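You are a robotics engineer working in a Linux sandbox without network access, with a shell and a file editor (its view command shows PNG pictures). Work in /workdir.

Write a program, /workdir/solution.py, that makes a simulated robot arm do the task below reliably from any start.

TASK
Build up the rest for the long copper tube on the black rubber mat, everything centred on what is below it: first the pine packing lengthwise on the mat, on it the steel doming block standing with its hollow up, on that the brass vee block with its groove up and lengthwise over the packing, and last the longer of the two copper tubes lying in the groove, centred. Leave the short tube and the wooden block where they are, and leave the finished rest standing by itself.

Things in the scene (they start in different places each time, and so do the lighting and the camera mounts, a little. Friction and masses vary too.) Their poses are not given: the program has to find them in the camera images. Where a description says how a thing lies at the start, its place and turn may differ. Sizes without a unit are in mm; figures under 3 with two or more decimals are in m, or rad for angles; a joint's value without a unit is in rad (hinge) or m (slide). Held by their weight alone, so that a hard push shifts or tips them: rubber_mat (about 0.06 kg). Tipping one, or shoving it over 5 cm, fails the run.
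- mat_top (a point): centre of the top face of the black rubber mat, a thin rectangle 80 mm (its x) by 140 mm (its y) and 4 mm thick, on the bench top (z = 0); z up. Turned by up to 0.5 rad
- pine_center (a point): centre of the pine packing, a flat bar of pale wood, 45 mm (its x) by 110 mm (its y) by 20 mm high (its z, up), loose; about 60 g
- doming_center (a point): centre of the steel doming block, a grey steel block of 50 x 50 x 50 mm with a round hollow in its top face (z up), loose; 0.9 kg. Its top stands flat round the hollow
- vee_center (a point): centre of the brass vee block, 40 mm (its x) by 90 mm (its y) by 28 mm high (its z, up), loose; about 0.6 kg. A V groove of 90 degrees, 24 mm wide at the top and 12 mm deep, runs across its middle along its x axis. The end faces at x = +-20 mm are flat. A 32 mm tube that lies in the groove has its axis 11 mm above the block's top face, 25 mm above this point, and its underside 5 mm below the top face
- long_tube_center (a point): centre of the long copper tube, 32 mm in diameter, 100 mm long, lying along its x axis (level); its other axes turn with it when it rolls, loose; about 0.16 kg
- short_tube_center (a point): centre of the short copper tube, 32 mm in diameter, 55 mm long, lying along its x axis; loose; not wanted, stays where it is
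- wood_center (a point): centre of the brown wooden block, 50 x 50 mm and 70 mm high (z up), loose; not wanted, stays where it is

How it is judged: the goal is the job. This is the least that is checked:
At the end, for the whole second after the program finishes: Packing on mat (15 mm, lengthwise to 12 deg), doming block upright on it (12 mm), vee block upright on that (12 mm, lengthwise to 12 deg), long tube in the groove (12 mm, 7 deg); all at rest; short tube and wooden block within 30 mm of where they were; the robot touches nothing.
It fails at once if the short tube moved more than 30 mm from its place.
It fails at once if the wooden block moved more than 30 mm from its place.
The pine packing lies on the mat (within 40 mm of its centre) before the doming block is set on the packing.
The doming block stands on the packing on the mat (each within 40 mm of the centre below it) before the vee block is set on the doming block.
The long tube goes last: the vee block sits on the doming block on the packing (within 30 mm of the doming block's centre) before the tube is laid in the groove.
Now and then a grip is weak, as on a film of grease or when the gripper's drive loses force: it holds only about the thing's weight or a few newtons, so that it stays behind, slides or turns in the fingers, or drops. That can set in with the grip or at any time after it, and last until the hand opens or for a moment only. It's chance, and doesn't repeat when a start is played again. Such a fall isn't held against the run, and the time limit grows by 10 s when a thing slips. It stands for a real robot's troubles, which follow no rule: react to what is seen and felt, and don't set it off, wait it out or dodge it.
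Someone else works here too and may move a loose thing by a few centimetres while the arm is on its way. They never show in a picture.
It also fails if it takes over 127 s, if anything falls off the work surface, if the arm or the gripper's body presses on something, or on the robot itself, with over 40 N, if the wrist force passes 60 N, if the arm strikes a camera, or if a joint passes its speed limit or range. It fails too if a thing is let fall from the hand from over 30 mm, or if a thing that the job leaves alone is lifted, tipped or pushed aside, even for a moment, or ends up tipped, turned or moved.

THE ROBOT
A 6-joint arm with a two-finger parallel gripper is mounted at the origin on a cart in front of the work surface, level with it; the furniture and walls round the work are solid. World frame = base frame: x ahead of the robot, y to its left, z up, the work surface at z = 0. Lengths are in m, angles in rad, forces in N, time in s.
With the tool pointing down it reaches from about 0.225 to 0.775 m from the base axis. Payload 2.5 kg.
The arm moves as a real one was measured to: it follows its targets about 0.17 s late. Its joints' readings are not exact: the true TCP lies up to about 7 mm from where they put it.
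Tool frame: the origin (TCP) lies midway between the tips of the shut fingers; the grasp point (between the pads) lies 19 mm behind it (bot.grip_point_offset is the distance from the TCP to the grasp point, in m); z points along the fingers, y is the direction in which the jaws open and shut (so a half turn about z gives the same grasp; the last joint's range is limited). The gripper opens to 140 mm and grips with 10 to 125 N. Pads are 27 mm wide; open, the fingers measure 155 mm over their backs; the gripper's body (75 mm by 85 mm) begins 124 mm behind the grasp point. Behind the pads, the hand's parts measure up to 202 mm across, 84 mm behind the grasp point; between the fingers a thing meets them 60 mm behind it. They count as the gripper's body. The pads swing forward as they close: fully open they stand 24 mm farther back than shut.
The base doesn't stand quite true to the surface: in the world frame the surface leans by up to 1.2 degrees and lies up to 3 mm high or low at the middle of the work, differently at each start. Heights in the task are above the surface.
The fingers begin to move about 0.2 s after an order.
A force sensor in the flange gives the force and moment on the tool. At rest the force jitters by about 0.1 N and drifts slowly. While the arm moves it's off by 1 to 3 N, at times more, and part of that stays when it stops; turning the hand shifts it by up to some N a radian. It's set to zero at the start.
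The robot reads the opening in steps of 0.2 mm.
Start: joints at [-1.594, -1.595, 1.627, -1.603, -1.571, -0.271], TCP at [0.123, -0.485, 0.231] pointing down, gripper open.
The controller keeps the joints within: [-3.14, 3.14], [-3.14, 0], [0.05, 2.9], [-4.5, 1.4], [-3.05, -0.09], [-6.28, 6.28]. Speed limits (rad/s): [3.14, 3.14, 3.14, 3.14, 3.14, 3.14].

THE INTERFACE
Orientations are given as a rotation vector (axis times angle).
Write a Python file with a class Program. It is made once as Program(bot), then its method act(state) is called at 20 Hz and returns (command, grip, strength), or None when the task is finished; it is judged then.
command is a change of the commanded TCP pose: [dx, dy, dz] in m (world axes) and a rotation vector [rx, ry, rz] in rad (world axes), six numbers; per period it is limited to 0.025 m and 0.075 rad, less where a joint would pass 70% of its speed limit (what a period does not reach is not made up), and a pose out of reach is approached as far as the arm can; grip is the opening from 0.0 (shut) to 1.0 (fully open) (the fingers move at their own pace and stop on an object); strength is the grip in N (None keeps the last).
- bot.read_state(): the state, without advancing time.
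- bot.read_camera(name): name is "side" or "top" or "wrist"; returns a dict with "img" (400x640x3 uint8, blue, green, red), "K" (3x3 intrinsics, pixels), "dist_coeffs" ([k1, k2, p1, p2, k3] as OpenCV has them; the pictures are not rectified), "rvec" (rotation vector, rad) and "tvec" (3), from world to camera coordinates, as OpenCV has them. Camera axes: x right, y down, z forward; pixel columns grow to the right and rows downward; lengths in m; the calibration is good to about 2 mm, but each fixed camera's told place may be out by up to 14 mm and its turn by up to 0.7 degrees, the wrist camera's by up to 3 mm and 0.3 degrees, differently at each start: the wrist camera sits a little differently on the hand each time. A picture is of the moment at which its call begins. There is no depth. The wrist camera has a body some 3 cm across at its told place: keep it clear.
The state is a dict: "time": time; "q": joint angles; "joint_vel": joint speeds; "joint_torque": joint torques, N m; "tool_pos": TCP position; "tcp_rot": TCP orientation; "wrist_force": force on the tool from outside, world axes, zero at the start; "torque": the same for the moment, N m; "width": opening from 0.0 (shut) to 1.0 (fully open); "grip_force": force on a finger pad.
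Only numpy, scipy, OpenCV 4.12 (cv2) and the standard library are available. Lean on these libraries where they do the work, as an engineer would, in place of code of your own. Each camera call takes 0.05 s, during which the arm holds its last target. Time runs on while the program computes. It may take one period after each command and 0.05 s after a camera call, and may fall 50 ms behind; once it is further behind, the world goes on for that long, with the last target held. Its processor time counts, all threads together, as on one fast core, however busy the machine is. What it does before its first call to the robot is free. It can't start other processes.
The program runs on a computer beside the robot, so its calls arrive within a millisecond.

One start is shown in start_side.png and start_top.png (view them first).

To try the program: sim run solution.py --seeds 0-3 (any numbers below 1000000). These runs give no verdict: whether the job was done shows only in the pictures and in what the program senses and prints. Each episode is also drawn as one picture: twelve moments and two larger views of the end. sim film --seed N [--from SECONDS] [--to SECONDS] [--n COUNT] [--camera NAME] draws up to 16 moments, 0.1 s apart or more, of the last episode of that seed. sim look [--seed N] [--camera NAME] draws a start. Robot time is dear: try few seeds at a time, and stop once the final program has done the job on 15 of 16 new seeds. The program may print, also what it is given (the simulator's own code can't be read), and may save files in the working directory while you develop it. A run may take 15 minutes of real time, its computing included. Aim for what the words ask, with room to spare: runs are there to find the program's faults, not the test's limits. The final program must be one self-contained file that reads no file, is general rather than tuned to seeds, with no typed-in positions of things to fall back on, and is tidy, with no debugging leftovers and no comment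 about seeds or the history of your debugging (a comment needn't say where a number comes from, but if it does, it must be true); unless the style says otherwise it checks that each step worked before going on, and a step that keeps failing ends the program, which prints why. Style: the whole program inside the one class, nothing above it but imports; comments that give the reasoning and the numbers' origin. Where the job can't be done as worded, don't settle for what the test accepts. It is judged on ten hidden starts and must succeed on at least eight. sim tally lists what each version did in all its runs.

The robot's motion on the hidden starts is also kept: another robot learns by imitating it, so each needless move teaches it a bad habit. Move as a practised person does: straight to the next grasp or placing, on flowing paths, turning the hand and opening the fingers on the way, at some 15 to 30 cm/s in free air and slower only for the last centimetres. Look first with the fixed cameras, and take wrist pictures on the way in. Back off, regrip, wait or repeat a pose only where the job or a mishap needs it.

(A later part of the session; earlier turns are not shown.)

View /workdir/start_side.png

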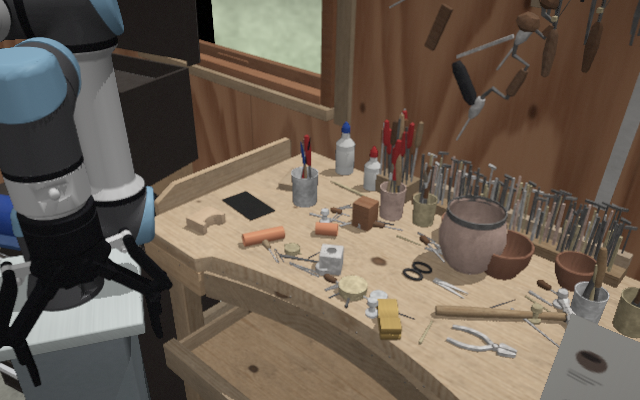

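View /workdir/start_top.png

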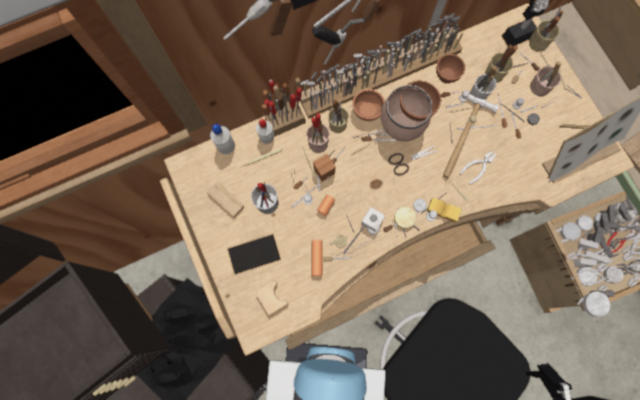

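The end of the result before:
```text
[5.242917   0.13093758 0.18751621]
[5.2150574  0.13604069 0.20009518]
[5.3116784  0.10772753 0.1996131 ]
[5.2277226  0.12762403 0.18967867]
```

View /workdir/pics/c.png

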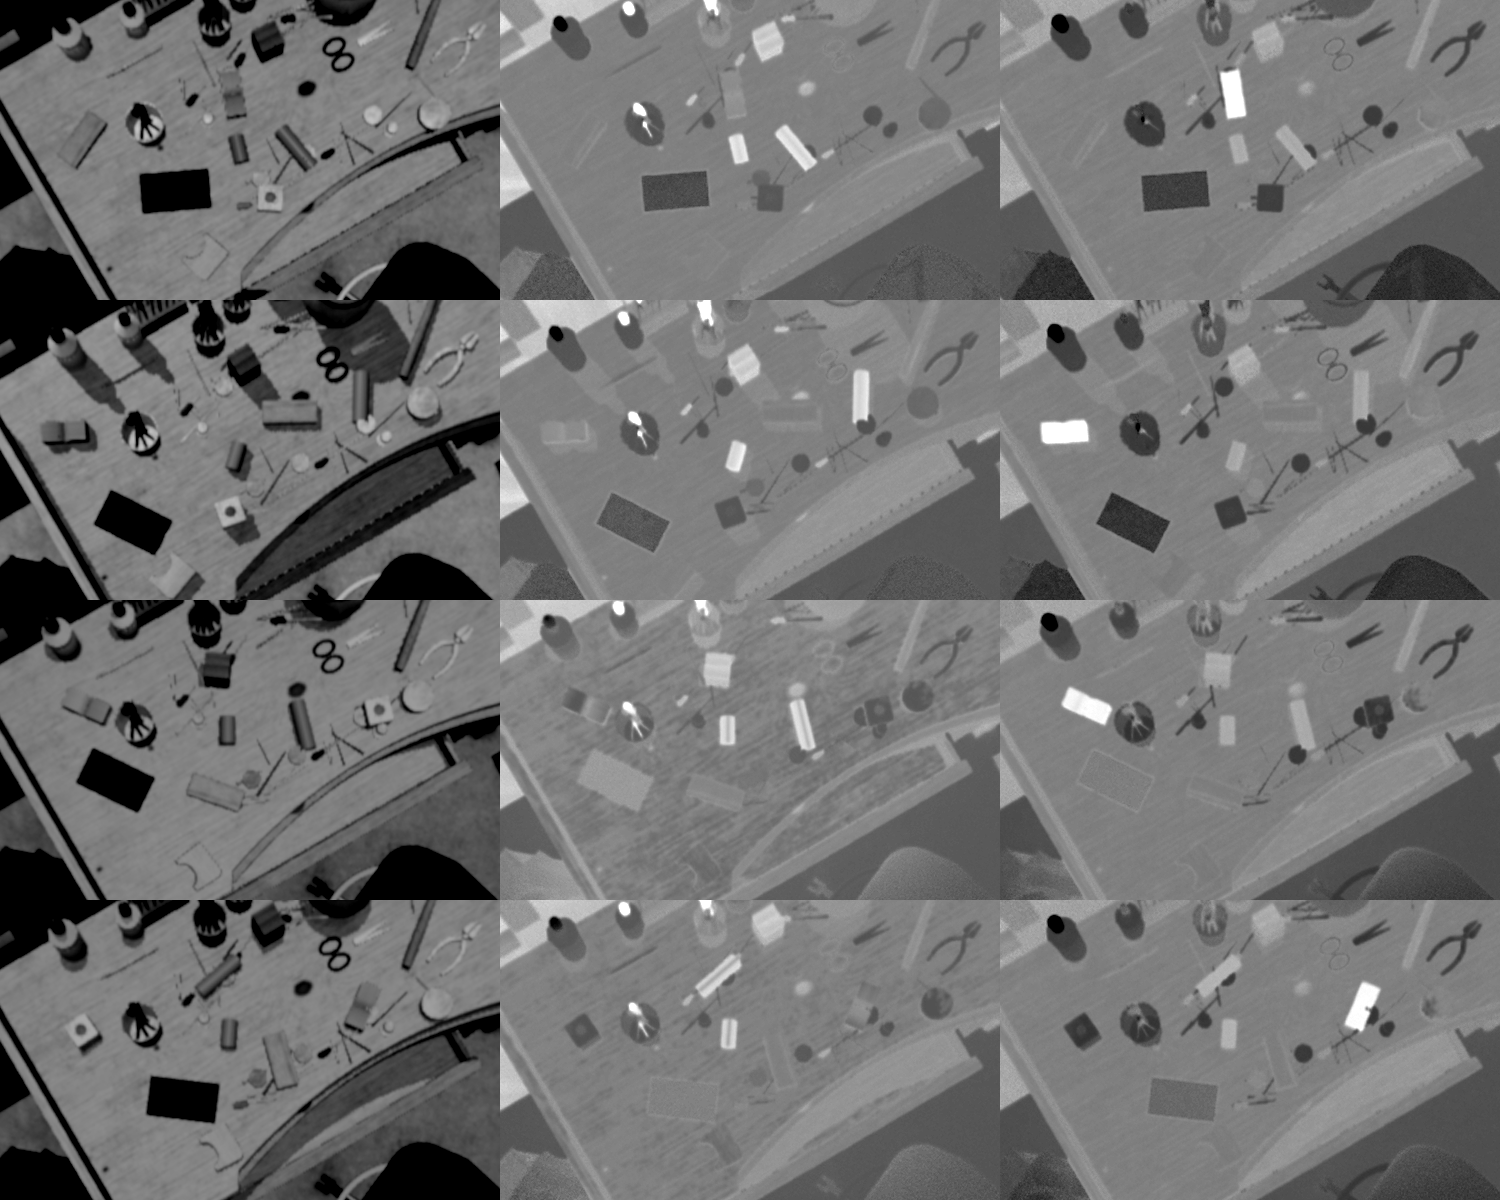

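```bash
cd /workdir; cat > dev/coarse.py <<'E'
import sys,time; sys.path.insert(0,'dev')
from ortho import *
cv2.setNumThreads(1)
def project(c,P):
    Pc=P@c['R'].T+c['t']
    n=Pc[...,:2]/Pc[...,2:]; n=n*(1+c['k']*(n**2).sum(-1,keepdims=True))
    return n*c['f']+c['c']
def cam(d):
    K=np.array(d['K']); Rm=R.from_rotvec(np.ravel(d['rvec'])).as_matrix(); t=np.ravel(d['tvec'])
    return dict(img=d['img'],R=Rm,t=t,k=d['dist_coeffs'][0],f=np.diag(K)[:2],c=K[:2,2],pos=-Rm.T@t)
def plan(c,ctr,half,z,res):
    xs=ctr[0]+np.arange(-half[0],half[0],res); ys=ctr[1]+np.arange(-half[1],half[1],res)
    X,Y=np.meshgrid(xs,ys); P=np.dstack([X,Y,np.full_like(X,z)])
    uv=project(c,P).astype(np.float32)
    im=cv2.remap(c['img'],uv,None,cv2.INTER_LINEAR,borderMode=cv2.BORDER_REPLICATE)
    l=np.log(im.astype(np.float32)+8)
    f=np.dstack([l.mean(2),l[...,2]-l[...,1],l[...,1]-l[...,0]])
    s=f[::3,::3].reshape(-1,3); s=s[(s[:,1]>.06)&(s[:,1]<.2)&(s[:,2]>.12)&(s[:,2]<.3)]
    s=s[s[:,0]>=np.percentile(s[:,0],40)]
    return f-np.median(s,0),P
def ramp(v,a,b): return np.clip((v-a)/(b-a),0,1)
def like(name,f):
    L,a,b=cv2.split(f)
    if name=='mat': return ramp(L,-.5,-.7)
    if name=='tube': return ramp(a,.07,.17)*ramp(b,-.02,.03)*ramp(b,.35,.25)
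    if name=='vee': return ramp(b,.15,.3)*ramp(a,.2,.1)
    if name=='dome': return ramp(b,-.06,-.13)*ramp(L,-.8,-.6)
    if name=='pine': return ramp(abs(a-.01),.08,.04)*ramp(abs(b-.01),.1,.06)*ramp(L,-.7,-.5)
SZ=dict(mat=(.14,.08,.004),tube=(.1,.032,.016),vee=(.09,.04,.028),dome=(.05,.05,.05),pine=(.11,.045,.02))
def search(name,f,P,res,angles):
    l,w,_=SZ[name]; p=like(name,f); L=f[...,0]
    h,wd=p.shape; out=[]
    def box(m,a,b): return cv2.blur(m,(int(a/res/2)*2+1,int(b/res/2)*2+1),borderType=cv2.BORDER_CONSTANT)
    def sh(m,dx,dy): return np.roll(m,(round(dy/res),round(dx/res)),(0,1))
    D=int(np.hypot(h,wd)*.9)
    for an in angles:
        M=cv2.getRotationMatrix2D((wd/2,h/2),np.degrees(an),1); M[:,2]+=(D/2-wd/2,D/2-h/2)
        q=cv2.warpAffine(p,M,(D,D))
        ins=box(q,l-.004,w-.004)
        if name=='pine':
            g=cv2.warpAffine(L,M,(D,D),borderMode=cv2.BORDER_REPLICATE)
            gx=cv2.Sobel(g,-1,1,0,scale=1/8); gy=cv2.Sobel(g,-1,0,1,scale=1/8)
            ex=np.minimum(np.maximum(abs(gx)-abs(gy),0)/.025,1); ey=np.minimum(np.maximum(abs(gy)-abs(gx),0)/.025,1)
            ex=cv2.dilate(box(ex,0,w-.008),np.ones((1,3))); ey=cv2.dilate(box(ey,l-.008,0),np.ones((3,1)))
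            e=np.sqrt(np.sqrt(sh(ex,l/2,0)*sh(ex,-l/2,0)*sh(ey,0,w/2)*sh(ey,0,-w/2)).clip(0))
            rough=box(np.minimum(abs(gx)/.025,1),l-.016,w-.016)
            s=e*ins*ins*(1-rough)
        else:
            m=.012; A=(l+.004)*(w+.004); B=(l+2*m)*(w+2*m)
            s=ins-(box(q,l+2*m,w+2*m)*B-box(q,l+.004,w+.004)*A)/(B-A)
            if name=='dome':
                g=cv2.warpAffine(L,M,(D,D),borderMode=cv2.BORDER_REPLICATE)
                s=s*(.6+.4*ramp(box(g,.04,.04)-box(g,.012,.012),0,.15))
        for k in range(3):
            _,v,_,xy=cv2.minMaxLoc(s); cv2.circle(s,xy,int(.05/res),0,-1)
            u=cv2.invertAffineTransform(M)@[*xy,1]
            out.append((v,P[0,0,0]+u[0]*res,P[0,0,1]+u[1]*res,an))
    out.sort(reverse=True); keep=[]
    for o in out:
        if all(np.hypot(o[1]-k[1],o[2]-k[2])>.05 for k in keep): keep.append(o)
    return keep[:2]
if __name__=='__main__':
  import glob
  ims=[]
  for s in range(len(glob.glob('data/s*.pkl'))):
    d=pickle.load(open(f'data/s{s}.pkl','rb')); c=cam(d['top']); t=time.time(); vis=c['img'].copy(); vis=cv2.resize(vis,None,fx=1.5,fy=1.5); o=''
    for n in SZ:
        f,P=plan(c,(.52,0),(.28,.52),SZ[n][2],.003)
        k=search(n,f,P,.003,np.arange(0,np.pi/(2 if n=='dome' else 1)-.01,np.pi/24))
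        o+=f' {n} {k[0][0]:.2f}/{k[1][0]:.2f} ({k[0][1]:.2f},{k[0][2]:.2f})'
        _,x,y,an=k[0]; l,w,h=SZ[n]
        C=np.array([[1,1],[1,-1],[-1,-1],[-1,1]])*[l/2,w/2]@np.array([[np.cos(an),np.sin(an)],[-np.sin(an),np.cos(an)]])+[x,y]
        cv2.polylines(vis,[(project(c,np.c_[C,[h]*4])*1.5).astype(np.int32)],True,(0,255,0))
    print(s,o,round(time.time()-t,2)); ims.append(vis[200:480,280:730])
  cv2.imwrite('pics/c.png',np.vstack([np.hstack(ims[i:i+4]) for i in range(0,16,4)]))
E
OMP_NUM_THREADS=1 python3 dev/coarse.py
```

View /workdir/pics/c.png

```text
0  mat 0.90/0.62 (0.44,0.15) tube 0.90/0.66 (0.68,-0.14) vee 0.90/0.27 (0.60,0.39) dome 0.82/0.53 (0.55,-0.19) pine 0.65/0.40 (0.54,-0.02) 0.27
1  mat 0.88/0.60 (0.38,0.24) tube 0.90/0.67 (0.55,0.35) vee 0.90/0.18 (0.64,-0.25) dome 0.90/0.52 (0.43,-0.06) pine 0.70/0.63 (0.67,0.03) 0.25
2  mat 0.90/0.62 (0.46,0.23) tube 0.89/0.68 (0.56,0.39) vee 0.83/0.28 (0.58,-0.09) dome 0.91/0.49 (0.51,0.06) pine 0.75/0.45 (0.64,0.01) 0.25
3  mat 0.89/0.59 (0.47,0.15) tube 0.91/0.60 (0.56,-0.09) vee 0.85/0.29 (0.66,0.03) dome 0.90/0.52 (0.45,-0.04) pine 0.71/0.41 (0.57,0.34) 0.22
4  mat 0.89/0.58 (0.45,0.15) tube 0.88/0.66 (0.48,0.32) vee 0.89/0.18 (0.51,-0.04) dome 0.80/0.55 (0.65,0.01) pine 0.64/0.45 (0.59,-0.20) 0.22
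5  mat 0.89/0.59 (0.48,0.25) tube 0.86/0.66 (0.63,-0.03) vee 0.89/0.25 (0.60,0.33) dome 0.90/0.57 (0.43,-0.07) pine 0.64/0.48 (0.61,-0.21) 0.22
6  mat 0.89/0.58 (0.45,0.14) tube 0.77/0.60 (0.70,0.06) vee 0.82/0.24 (0.64,-0.22) dome 0.87/0.55 (0.58,0.33) pine 0.67/0.49 (0.53,-0.06) 0.23
7  mat 0.91/0.60 (0.43,0.26) tube 0.89/0.67 (0.60,-0.34) vee 0.87/0.24 (0.44,0.08) dome 0.85/0.51 (0.55,-0.15) pine 0.64/0.50 (0.59,0.37) 0.23
8  mat 0.90/0.58 (0.46,0.27) tube 0.89/0.67 (0.43,0.05) vee 0.90/0.24 (0.56,-0.06) dome 0.88/0.54 (0.55,0.36) pine 0.71/0.40 (0.66,-0.29) 0.25
9  mat 0.90/0.63 (0.41,0.23) tube 0.87/0.65 (0.51,0.04) vee 0.87/0.25 (0.61,0.36) dome 0.82/0.46 (0.69,0.06) pine 0.65/0.41 (0.62,-0.07) 0.25
10  mat 0.87/0.60 (0.45,0.13) tube 0.91/0.65 (0.61,-0.09) vee 0.91/0.27 (0.56,0.38) dome 0.90/0.63 (0.43,-0.06) pine 0.71/0.41 (0.58,-0.21) 0.25
11  mat 0.89/0.64 (0.41,0.24) tube 0.89/0.62 (0.66,-0.22) vee 0.89/0.28 (0.58,0.37) dome 0.90/0.50 (0.42,0.04) pine 0.65/0.53 (0.63,-0.08) 0.24
12  mat 0.88/0.61 (0.46,0.28) tube 0.90/0.68 (0.66,-0.18) vee 0.84/0.16 (0.65,-0.08) dome 0.91/0.57 (0.53,0.14) pine 0.67/0.40 (0.61,0.38) 0.24
13  mat 0.89/0.64 (0.46,0.17) tube 0.91/0.62 (0.44,-0.01) vee 0.88/0.25 (0.63,-0.11) dome 0.87/0.46 (0.59,0.34) pine 0.74/0.39 (0.69,-0.01) 0.24
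14  mat 0.90/0.58 (0.46,0.21) tube 0.90/0.68 (0.49,0.02) vee 0.90/0.27 (0.56,-0.01) dome 0.82/0.55 (0.63,-0.29) pine 0.70/0.49 (0.57,0.40) 0.23
15  mat 0.86/0.58 (0.49,0.27) tube 0.88/0.67 (0.60,-0.11) vee 0.85/0.29 (0.64,0.33) dome 0.68/0.60 (0.62,-0.25) pine 0.68/0.39 (0.47,0.07) 0.25
```

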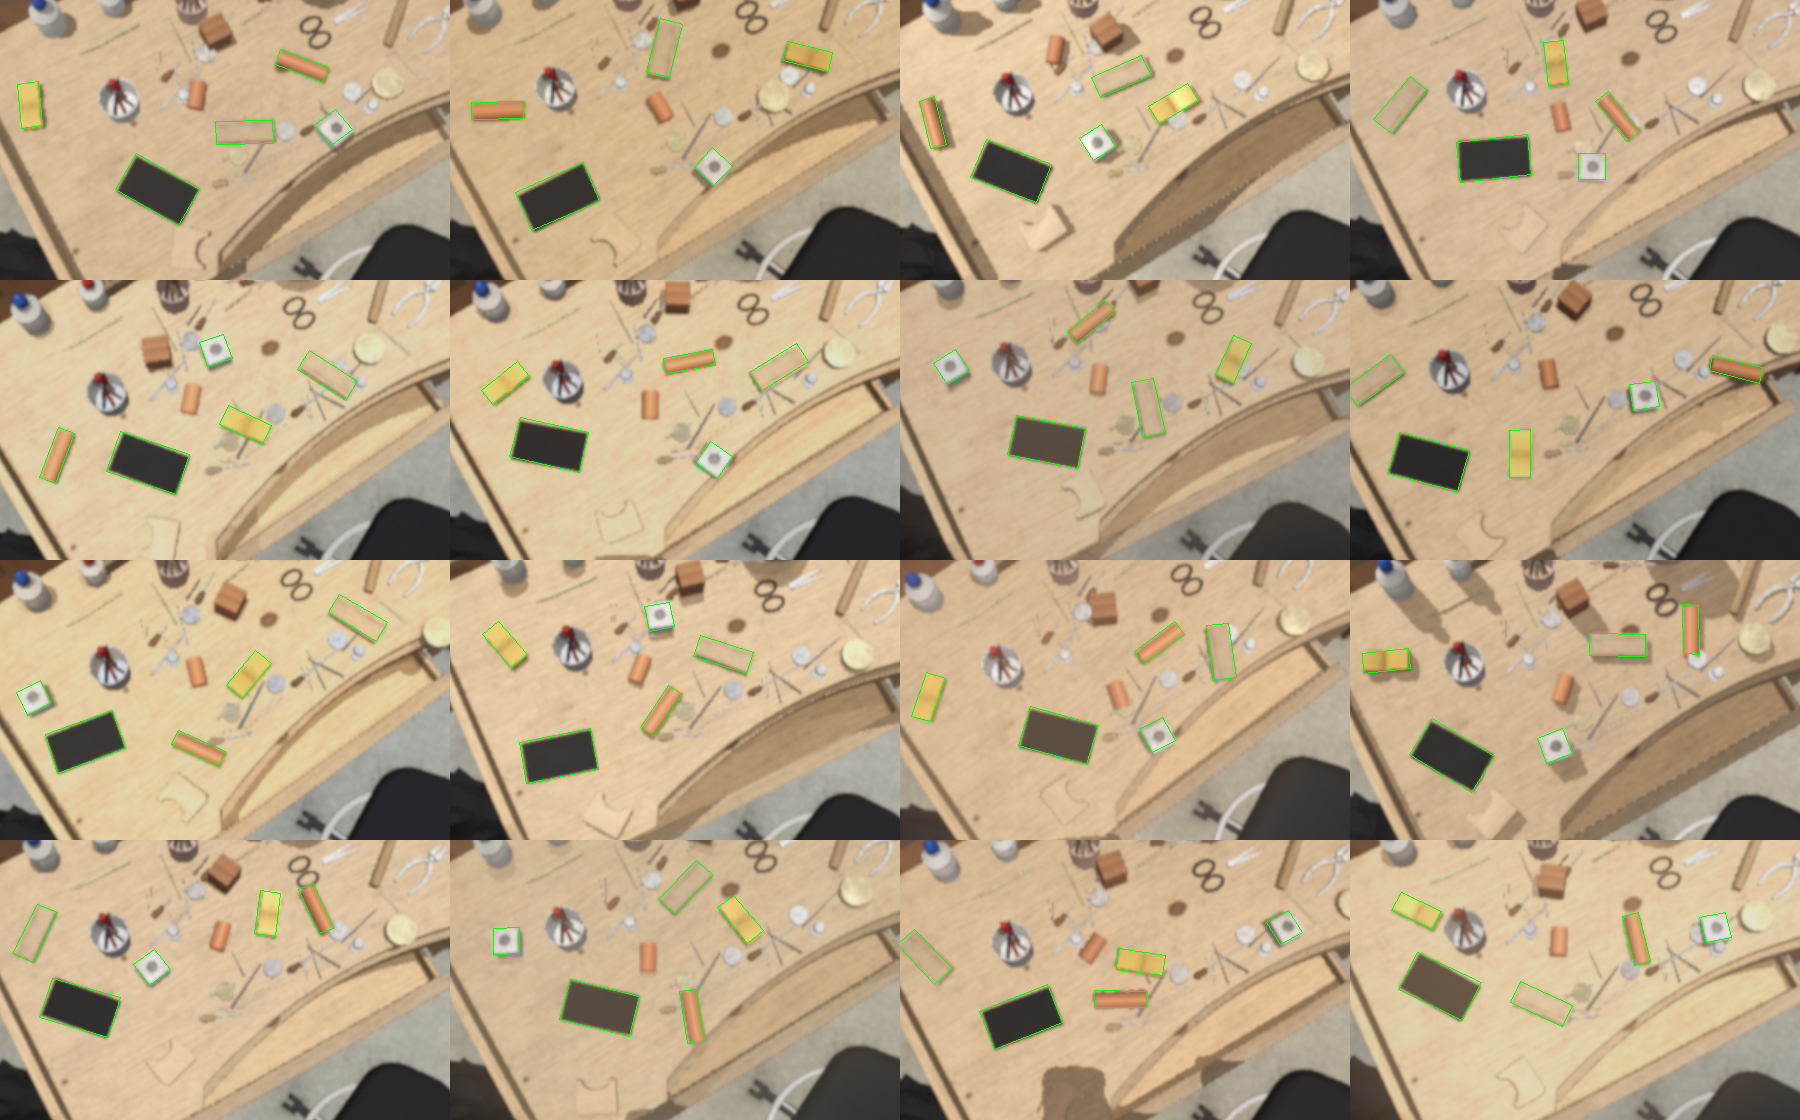

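```bash
cd /workdir; cat > dev/fly.py <<'E'
import pickle, numpy as np, cv2, time
from scipy.spatial.transform import Rotation as R
E
sed -n '/^def project/,/^    return keep/p' dev/coarse.py >> dev/fly.py
cat >> dev/fly.py <<'E'
class Program:
    def __init__(s,bot): s.bot=bot; s.g=None; s.log=[]; s.st_log=[]
    def act(s,st):
        s.st=st
        if s.g is None: s.g=s.run()
        return next(s.g,None)
    def move(s,goal,T,w,look=False):
        a=s.cmd.copy(); t0=s.bot.read_state()['time']; i=0
        while True:
            if look and i%4==0:
                st=s.bot.read_state(); s.log.append((s.name,st,s.bot.read_camera('wrist')))
            i+=1
            st=s.bot.read_state(); s.st_log.append((st,s.cmd.copy(),w))
            u=min(1,(st['time']-t0+.05)/T); d=a+(goal-a)*(1-np.cos(np.pi*u))/2-s.cmd
            d/=max(1,np.linalg.norm(d[:3])/.024,abs(d[3])/.07); s.cmd+=d
            yield [*d[:3],0,0,d[3]],w/.14,40
            if u>=1 and np.allclose(s.cmd,goal): return
    def run(s):
        top=s.bot.read_camera('top'); c=cam(top); o={}
        for n in SZ:
            f,P=plan(c,(.52,0),(.28,.52),SZ[n][2],.003)
            o[n]=search(n,f,P,.003,np.arange(0,np.pi/(2 if n=='dome' else 1)-.01,np.pi/24))[0]
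        M=R.from_rotvec(s.st['tcp_rot']).as_matrix(); s.cmd=np.r_[s.st['tool_pos'],np.arctan2(M[1,0],M[0,0])]
        print('t',s.bot.read_state()['time'])
        s.name='fingers'
        yield from s.move(s.cmd.copy(),1.6,0,True)
        for n in sorted(o,key=lambda n:o[n][2]):
            _,x,y,a=o[n]; a=(a+np.pi/2)%np.pi-np.pi/2; s.name=n; w=SZ[n][1]+.035
            g=np.array([x,y,.22,a]); yield from s.move(g,max(1,np.linalg.norm((g-s.cmd)[:3])/.2,abs(g-s.cmd)[3]/.7),w,True)
            g[2]=SZ[n][2]+.04; yield from s.move(g,1.2,w,True); yield from s.move(g,.5,w,True)
            g[2]=.22; yield from s.move(g,.8,w)
        pickle.dump((top,o,s.log,s.st_log),open('/workdir/data/fly.pkl','wb'))
E
for s in 3 4 11; do sim run dev/fly.py --seeds $s; mv data/fly.pkl data/fly$s.pkl; done
python3 - <<'E'
import pickle,cv2,numpy as np
ims=[]
for s in (3,4,11):
    top,o,log,sl=pickle.load(open(f'/workdir/data/fly{s}.pkl','rb'))
    for n in ['fingers']+list(o):
        L=[l for l in log if l[0]==n]; ims.append(L[-1][2]['img'])
        if s==3: print(n,len(L))
cv2.imwrite('/workdir/pics/c.png',np.vstack([np.hstack(ims[i:i+3]) for i in range(0,12,3)]))
E
```

View /workdir/pics/c.png

```text
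seed 3: ran (24.64 s, 0.24 s of it while the program computed)
  peaks (forces smoothed over 0.04 s; joint_speed as a share of its limit): {'wrist_N': 2.0, 'joint_speed': 0.44}; upsets: ['pine_packing was moved 25 mm at 17.4 s']
  printed:
    t 0.2167
seed 3 drawn, picture: /workdir/pics/film_19_3.png
1 run
seed 4: ran (25.07 s, 0.27 s of it while the program computed)
  peaks (forces smoothed over 0.04 s; joint_speed as a share of its limit): {'wrist_N': 2.08, 'joint_speed': 0.47}
  printed:
    t 0.2333
seed 4 drawn, picture: /workdir/pics/film_20_4.png
1 run
seed 11: stopped at 27.72 s: the program stopped with an error, or used up its computing time (27.72 s, 0.17 s of it while the program computed)
  peaks (forces smoothed over 0.04 s; joint_speed as a share of its limit): {'wrist_N': 1.94, 'joint_speed': 0.43}
  printed:
    Traceback (most recent call last):
      File "/workdir/dev/fly.py", line 66, in act
        return next(s.g,None)
      File "/workdir/dev/fly.py", line 92, in run
        pickle.dump((top,o,s.log,s.st_log),open('/workdir/data/fly.pkl','wb'))
        ~~~~~~~~~~~^^^^^^^^^^^^^^^^^^^^^^^^^^^^^^^^^^^^^^^^^^^^^^^^^^^^^^^^^^^
    OSError: [Errno 27] File too large
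    t 0.2167
seed 11 drawn, picture: /workdir/pics/film_21_11.png
1 run
fingers 7
mat 16
tube 19
vee 13
dome 12
pine 13
Traceback (most recent call last):
  File "<stdin>", line 4, in <module>
_pickle.UnpicklingError: pickle data was truncated
```

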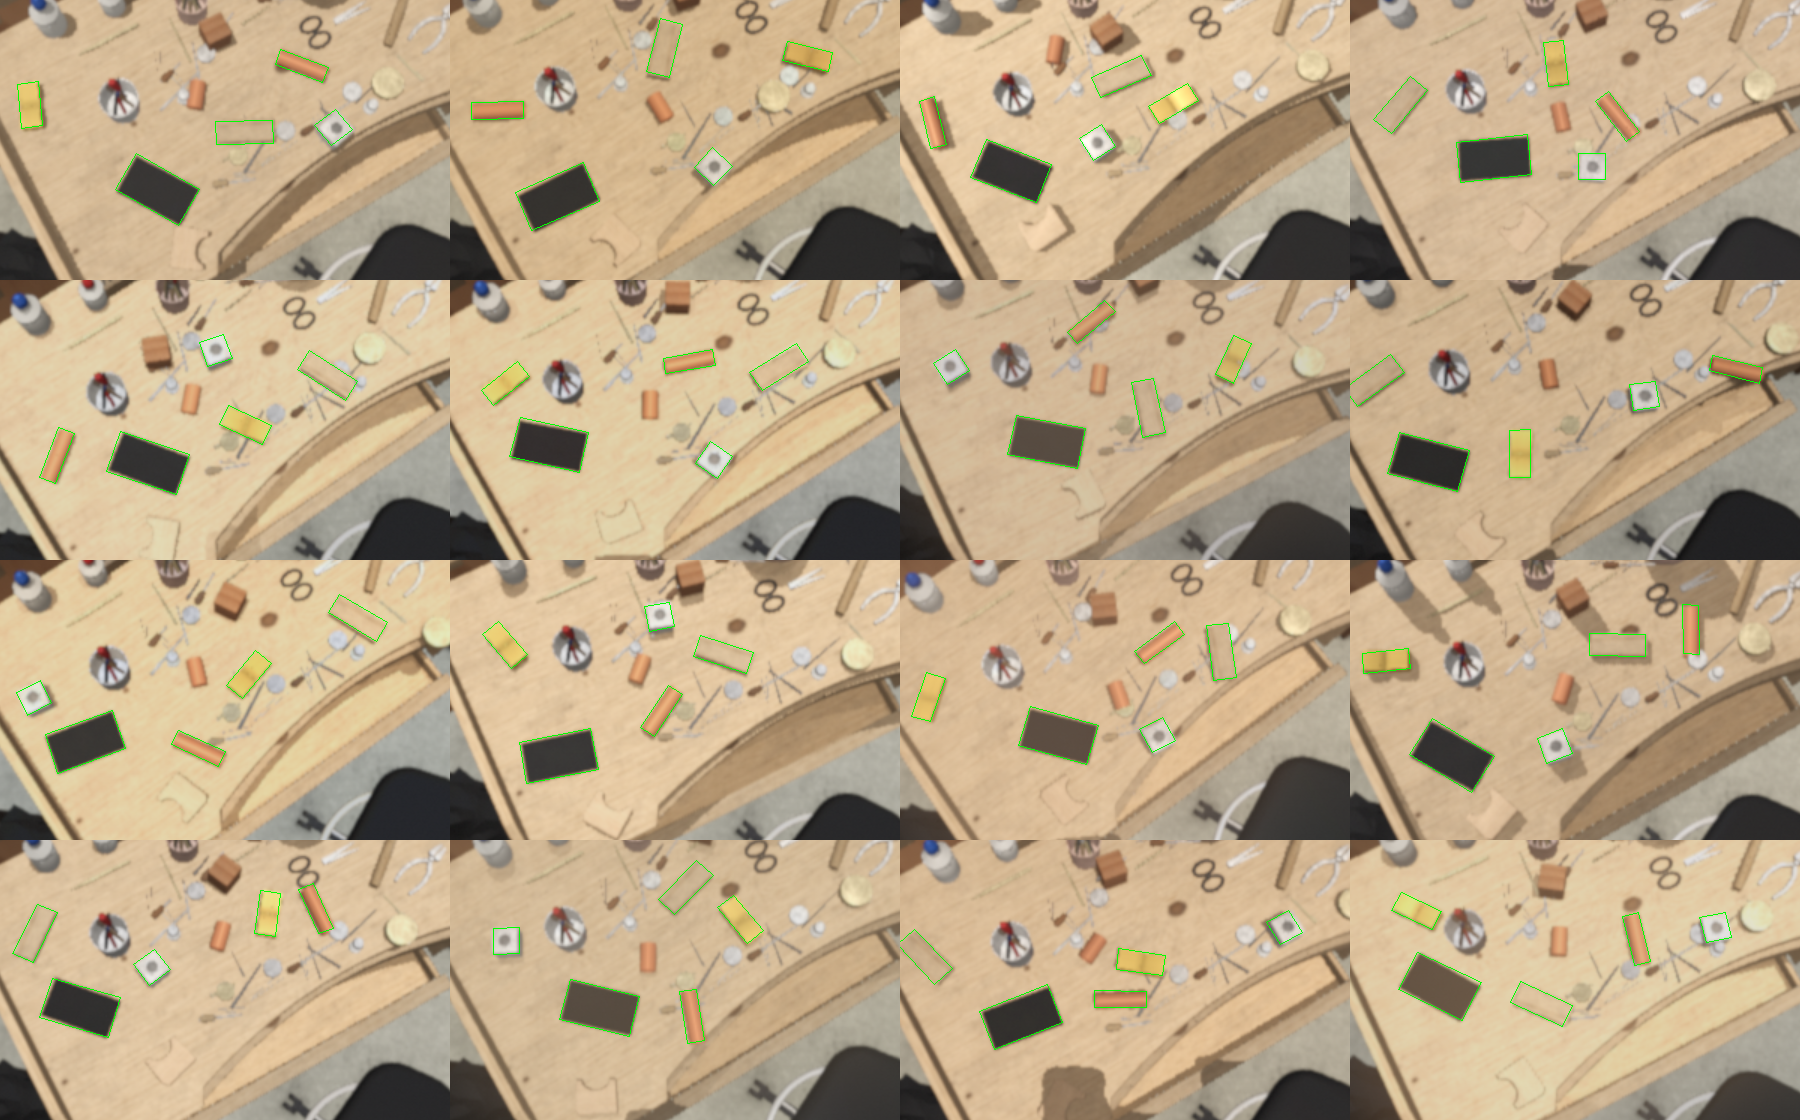

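```bash
cd /workdir; rm data/fly11.pkl; python3 - <<'E'
import pickle,cv2,numpy as np
ims=[]
for s in (3,4):
    top,o,log,sl=pickle.load(open(f'/workdir/data/fly{s}.pkl','rb'))
    for n in ['fingers']+list(o):
        L=[l for l in log if l[0]==n]; ims.append(L[-1][2]['img'])
    if s==3:
      for st,c,w in sl[:90:2]: print(round(st['time'],2),np.round(st['tool_pos'],3),np.round(c,3),round(st['width']*140,1),w,st['wrist_force'].round(1),st['grip_force'])
cv2.imwrite('/workdir/pics/c.png',np.vstack([np.hstack(ims[i:i+3]) for i in range(0,12,3)]))
E
```

View /workdir/pics/c.png

```text
0.27 [ 0.123 -0.485  0.231] [ 0.123 -0.485  0.231 -1.323] 140.0 0 [-0.   0.2 -0.2] 0.0
0.37 [ 0.123 -0.485  0.231] [ 0.123 -0.485  0.231 -1.323] 140.0 0 [-0.   0.2  0.1] 0.0
0.52 [ 0.123 -0.485  0.231] [ 0.123 -0.485  0.231 -1.323] 130.1 0 [-0.2 -0.1 -0.7] 0.0
0.62 [ 0.123 -0.485  0.231] [ 0.123 -0.485  0.231 -1.323] 105.2 0 [ 0.  -0.2 -0. ] 0.0
0.77 [ 0.123 -0.485  0.231] [ 0.123 -0.485  0.231 -1.323] 67.7 0 [ 0.2 -0.2 -0.1] 0.0
0.87 [ 0.123 -0.485  0.231] [ 0.123 -0.485  0.231 -1.323] 42.6 0 [0.2 0.  0. ] 0.0
1.02 [ 0.123 -0.485  0.231] [ 0.123 -0.485  0.231 -1.323] 5.1 0 [-0.   0.1  0.1] 0.0
1.12 [ 0.123 -0.485  0.231] [ 0.123 -0.485  0.231 -1.323] 0.0 0 [ 0.2 -0.  -0.4] 0.0
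1.27 [ 0.123 -0.485  0.231] [ 0.123 -0.485  0.231 -1.323] 0.0 0 [0.1 0.3 0.2] 0.0
1.37 [ 0.123 -0.485  0.231] [ 0.123 -0.485  0.231 -1.323] 0.0 0 [-0.1 -0.2  0.3] 0.0
1.52 [ 0.123 -0.485  0.231] [ 0.123 -0.485  0.231 -1.323] 0.0 0 [-0.1  0.1 -0.2] 0.0
1.62 [ 0.123 -0.485  0.231] [ 0.123 -0.485  0.231 -1.323] 0.0 0 [0.2 0.  0.1] 0.0
1.77 [ 0.123 -0.485  0.231] [ 0.123 -0.485  0.231 -1.323] 0.0 0 [-0.  -0.2  0.1] 0.0
1.92 [ 0.123 -0.485  0.231] [ 0.123 -0.485  0.231 -1.323] 0.0 0.067 [-0.1  0.1  0.2] 0.0
2.02 [ 0.123 -0.485  0.231] [ 0.125 -0.482  0.231 -1.31 ] 0.0 0.067 [-0.  -0.1  0.1] 0.0
2.17 [ 0.126 -0.482  0.231] [ 0.13  -0.478  0.231 -1.288] 9.9 0.067 [-0.5 -0.2 -0.2] 0.0
2.27 [ 0.13  -0.478  0.231] [ 0.142 -0.467  0.231 -1.234] 34.9 0.067 [-0.5 -0.9 -0.2] 0.0
2.42 [ 0.142 -0.467  0.231] [ 0.153 -0.457  0.23  -1.184] 66.7 0.067 [-0.1 -0.6  0.6] 0.0
2.52 [ 0.152 -0.459  0.23 ] [ 0.173 -0.439  0.23  -1.093] 67.0 0.067 [-1.9 -1.4 -0.1] 0.0
2.67 [ 0.173 -0.439  0.23 ] [ 0.189 -0.424  0.229 -1.02 ] 67.0 0.067 [ 0.6  1.  -2. ] 0.0
2.77 [ 0.186 -0.427  0.23 ] [ 0.216 -0.4    0.229 -0.898] 67.0 0.067 [-1.8 -1.7 -0.6] 0.0
2.92 [ 0.215 -0.402  0.229] [ 0.236 -0.382  0.228 -0.807] 67.0 0.067 [ 0.   1.1 -1.2] 0.0
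3.02 [ 0.231 -0.387  0.228] [ 0.266 -0.354  0.227 -0.667] 67.0 0.067 [-2.3 -1.6 -0.6] 0.0
3.17 [ 0.265 -0.356  0.228] [ 0.29  -0.332  0.227 -0.561] 67.0 0.067 [ 0.3  1.3 -0.7] 0.0
3.27 [ 0.284 -0.339  0.227] [ 0.32  -0.304  0.226 -0.421] 67.0 0.067 [-1.9 -0.7 -0.3] 0.0
3.42 [ 0.32  -0.306  0.226] [ 0.347 -0.28   0.225 -0.298] 67.0 0.067 [-0.   1.4 -0.2] 0.0
3.52 [ 0.341 -0.287  0.226] [ 0.378 -0.252  0.225 -0.158] 67.0 0.067 [-2.7 -0.3  0.1] 0.0
3.67 [ 0.378 -0.254  0.225] [ 0.404 -0.228  0.224 -0.038] 67.0 0.067 [0.1 0.9 0.2] 0.0
3.77 [ 0.398 -0.235  0.224] [ 0.435 -0.2    0.223  0.102] 67.0 0.067 [-2.  -0.7  0.5] 0.0
3.92 [ 0.433 -0.203  0.223] [ 0.457 -0.18   0.223  0.202] 67.0 0.067 [0.3 1.6 0.5] 0.0
4.02 [ 0.451 -0.186  0.223] [ 0.484 -0.155  0.222  0.328] 67.0 0.067 [-1.9 -1.6 -0.2] 0.0
4.17 [ 0.481 -0.159  0.222] [ 0.5   -0.14   0.221  0.402] 67.0 0.067 [-0.4  0.8 -0.4] 0.0
4.27 [ 0.496 -0.145  0.222] [ 0.522 -0.121  0.221  0.499] 67.0 0.067 [-1.4 -0.7 -0.6] 0.0
4.42 [ 0.519 -0.123  0.221] [ 0.533 -0.11   0.221  0.551] 67.0 0.067 [-1.1  0.7 -0.1] 0.0
4.52 [ 0.53  -0.114  0.221] [ 0.546 -0.099  0.22   0.61 ] 67.0 0.067 [-2.6 -0.3 -0.8] 0.0
4.67 [ 0.544 -0.1    0.22 ] [ 0.552 -0.093  0.22   0.636] 67.0 0.067 [-1.3 -0.1 -0.2] 0.0
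4.77 [ 0.55  -0.095  0.22 ] [ 0.556 -0.09   0.22   0.654] 67.0 0.067 [-2.4 -0.4 -0.4] 0.0
4.92 [ 0.554 -0.091  0.22 ] [ 0.556 -0.09   0.217  0.654] 67.0 0.067 [-2.2 -0.6 -0.5] 0.0
5.02 [ 0.555 -0.09   0.218] [ 0.556 -0.09   0.209  0.654] 67.0 0.067 [-1.9 -0.7  0.2] 0.0
5.17 [ 0.556 -0.09   0.209] [ 0.556 -0.09   0.188  0.654] 67.0 0.067 [-1.9 -0.5 -0.3] 0.0
5.27 [ 0.556 -0.09   0.197] [ 0.556 -0.09   0.169  0.654] 67.0 0.067 [-1.4 -0.8  0.1] 0.0
5.42 [ 0.556 -0.09   0.171] [ 0.556 -0.09   0.138  0.654] 67.0 0.067 [-2.2 -0.4 -0.2] 0.0
5.52 [ 0.556 -0.09   0.152] [ 0.556 -0.09   0.117  0.654] 67.0 0.067 [-2.1 -0.2 -0. ] 0.0
5.67 [ 0.556 -0.09   0.12 ] [ 0.556 -0.09   0.088  0.654] 67.0 0.067 [-2.5 -0.6 -0.1] 0.0
5.77 [ 0.556 -0.09   0.101] [ 0.556 -0.09   0.073  0.654] 67.0 0.067 [-2.2 -0.5  0.2] 0.0
```

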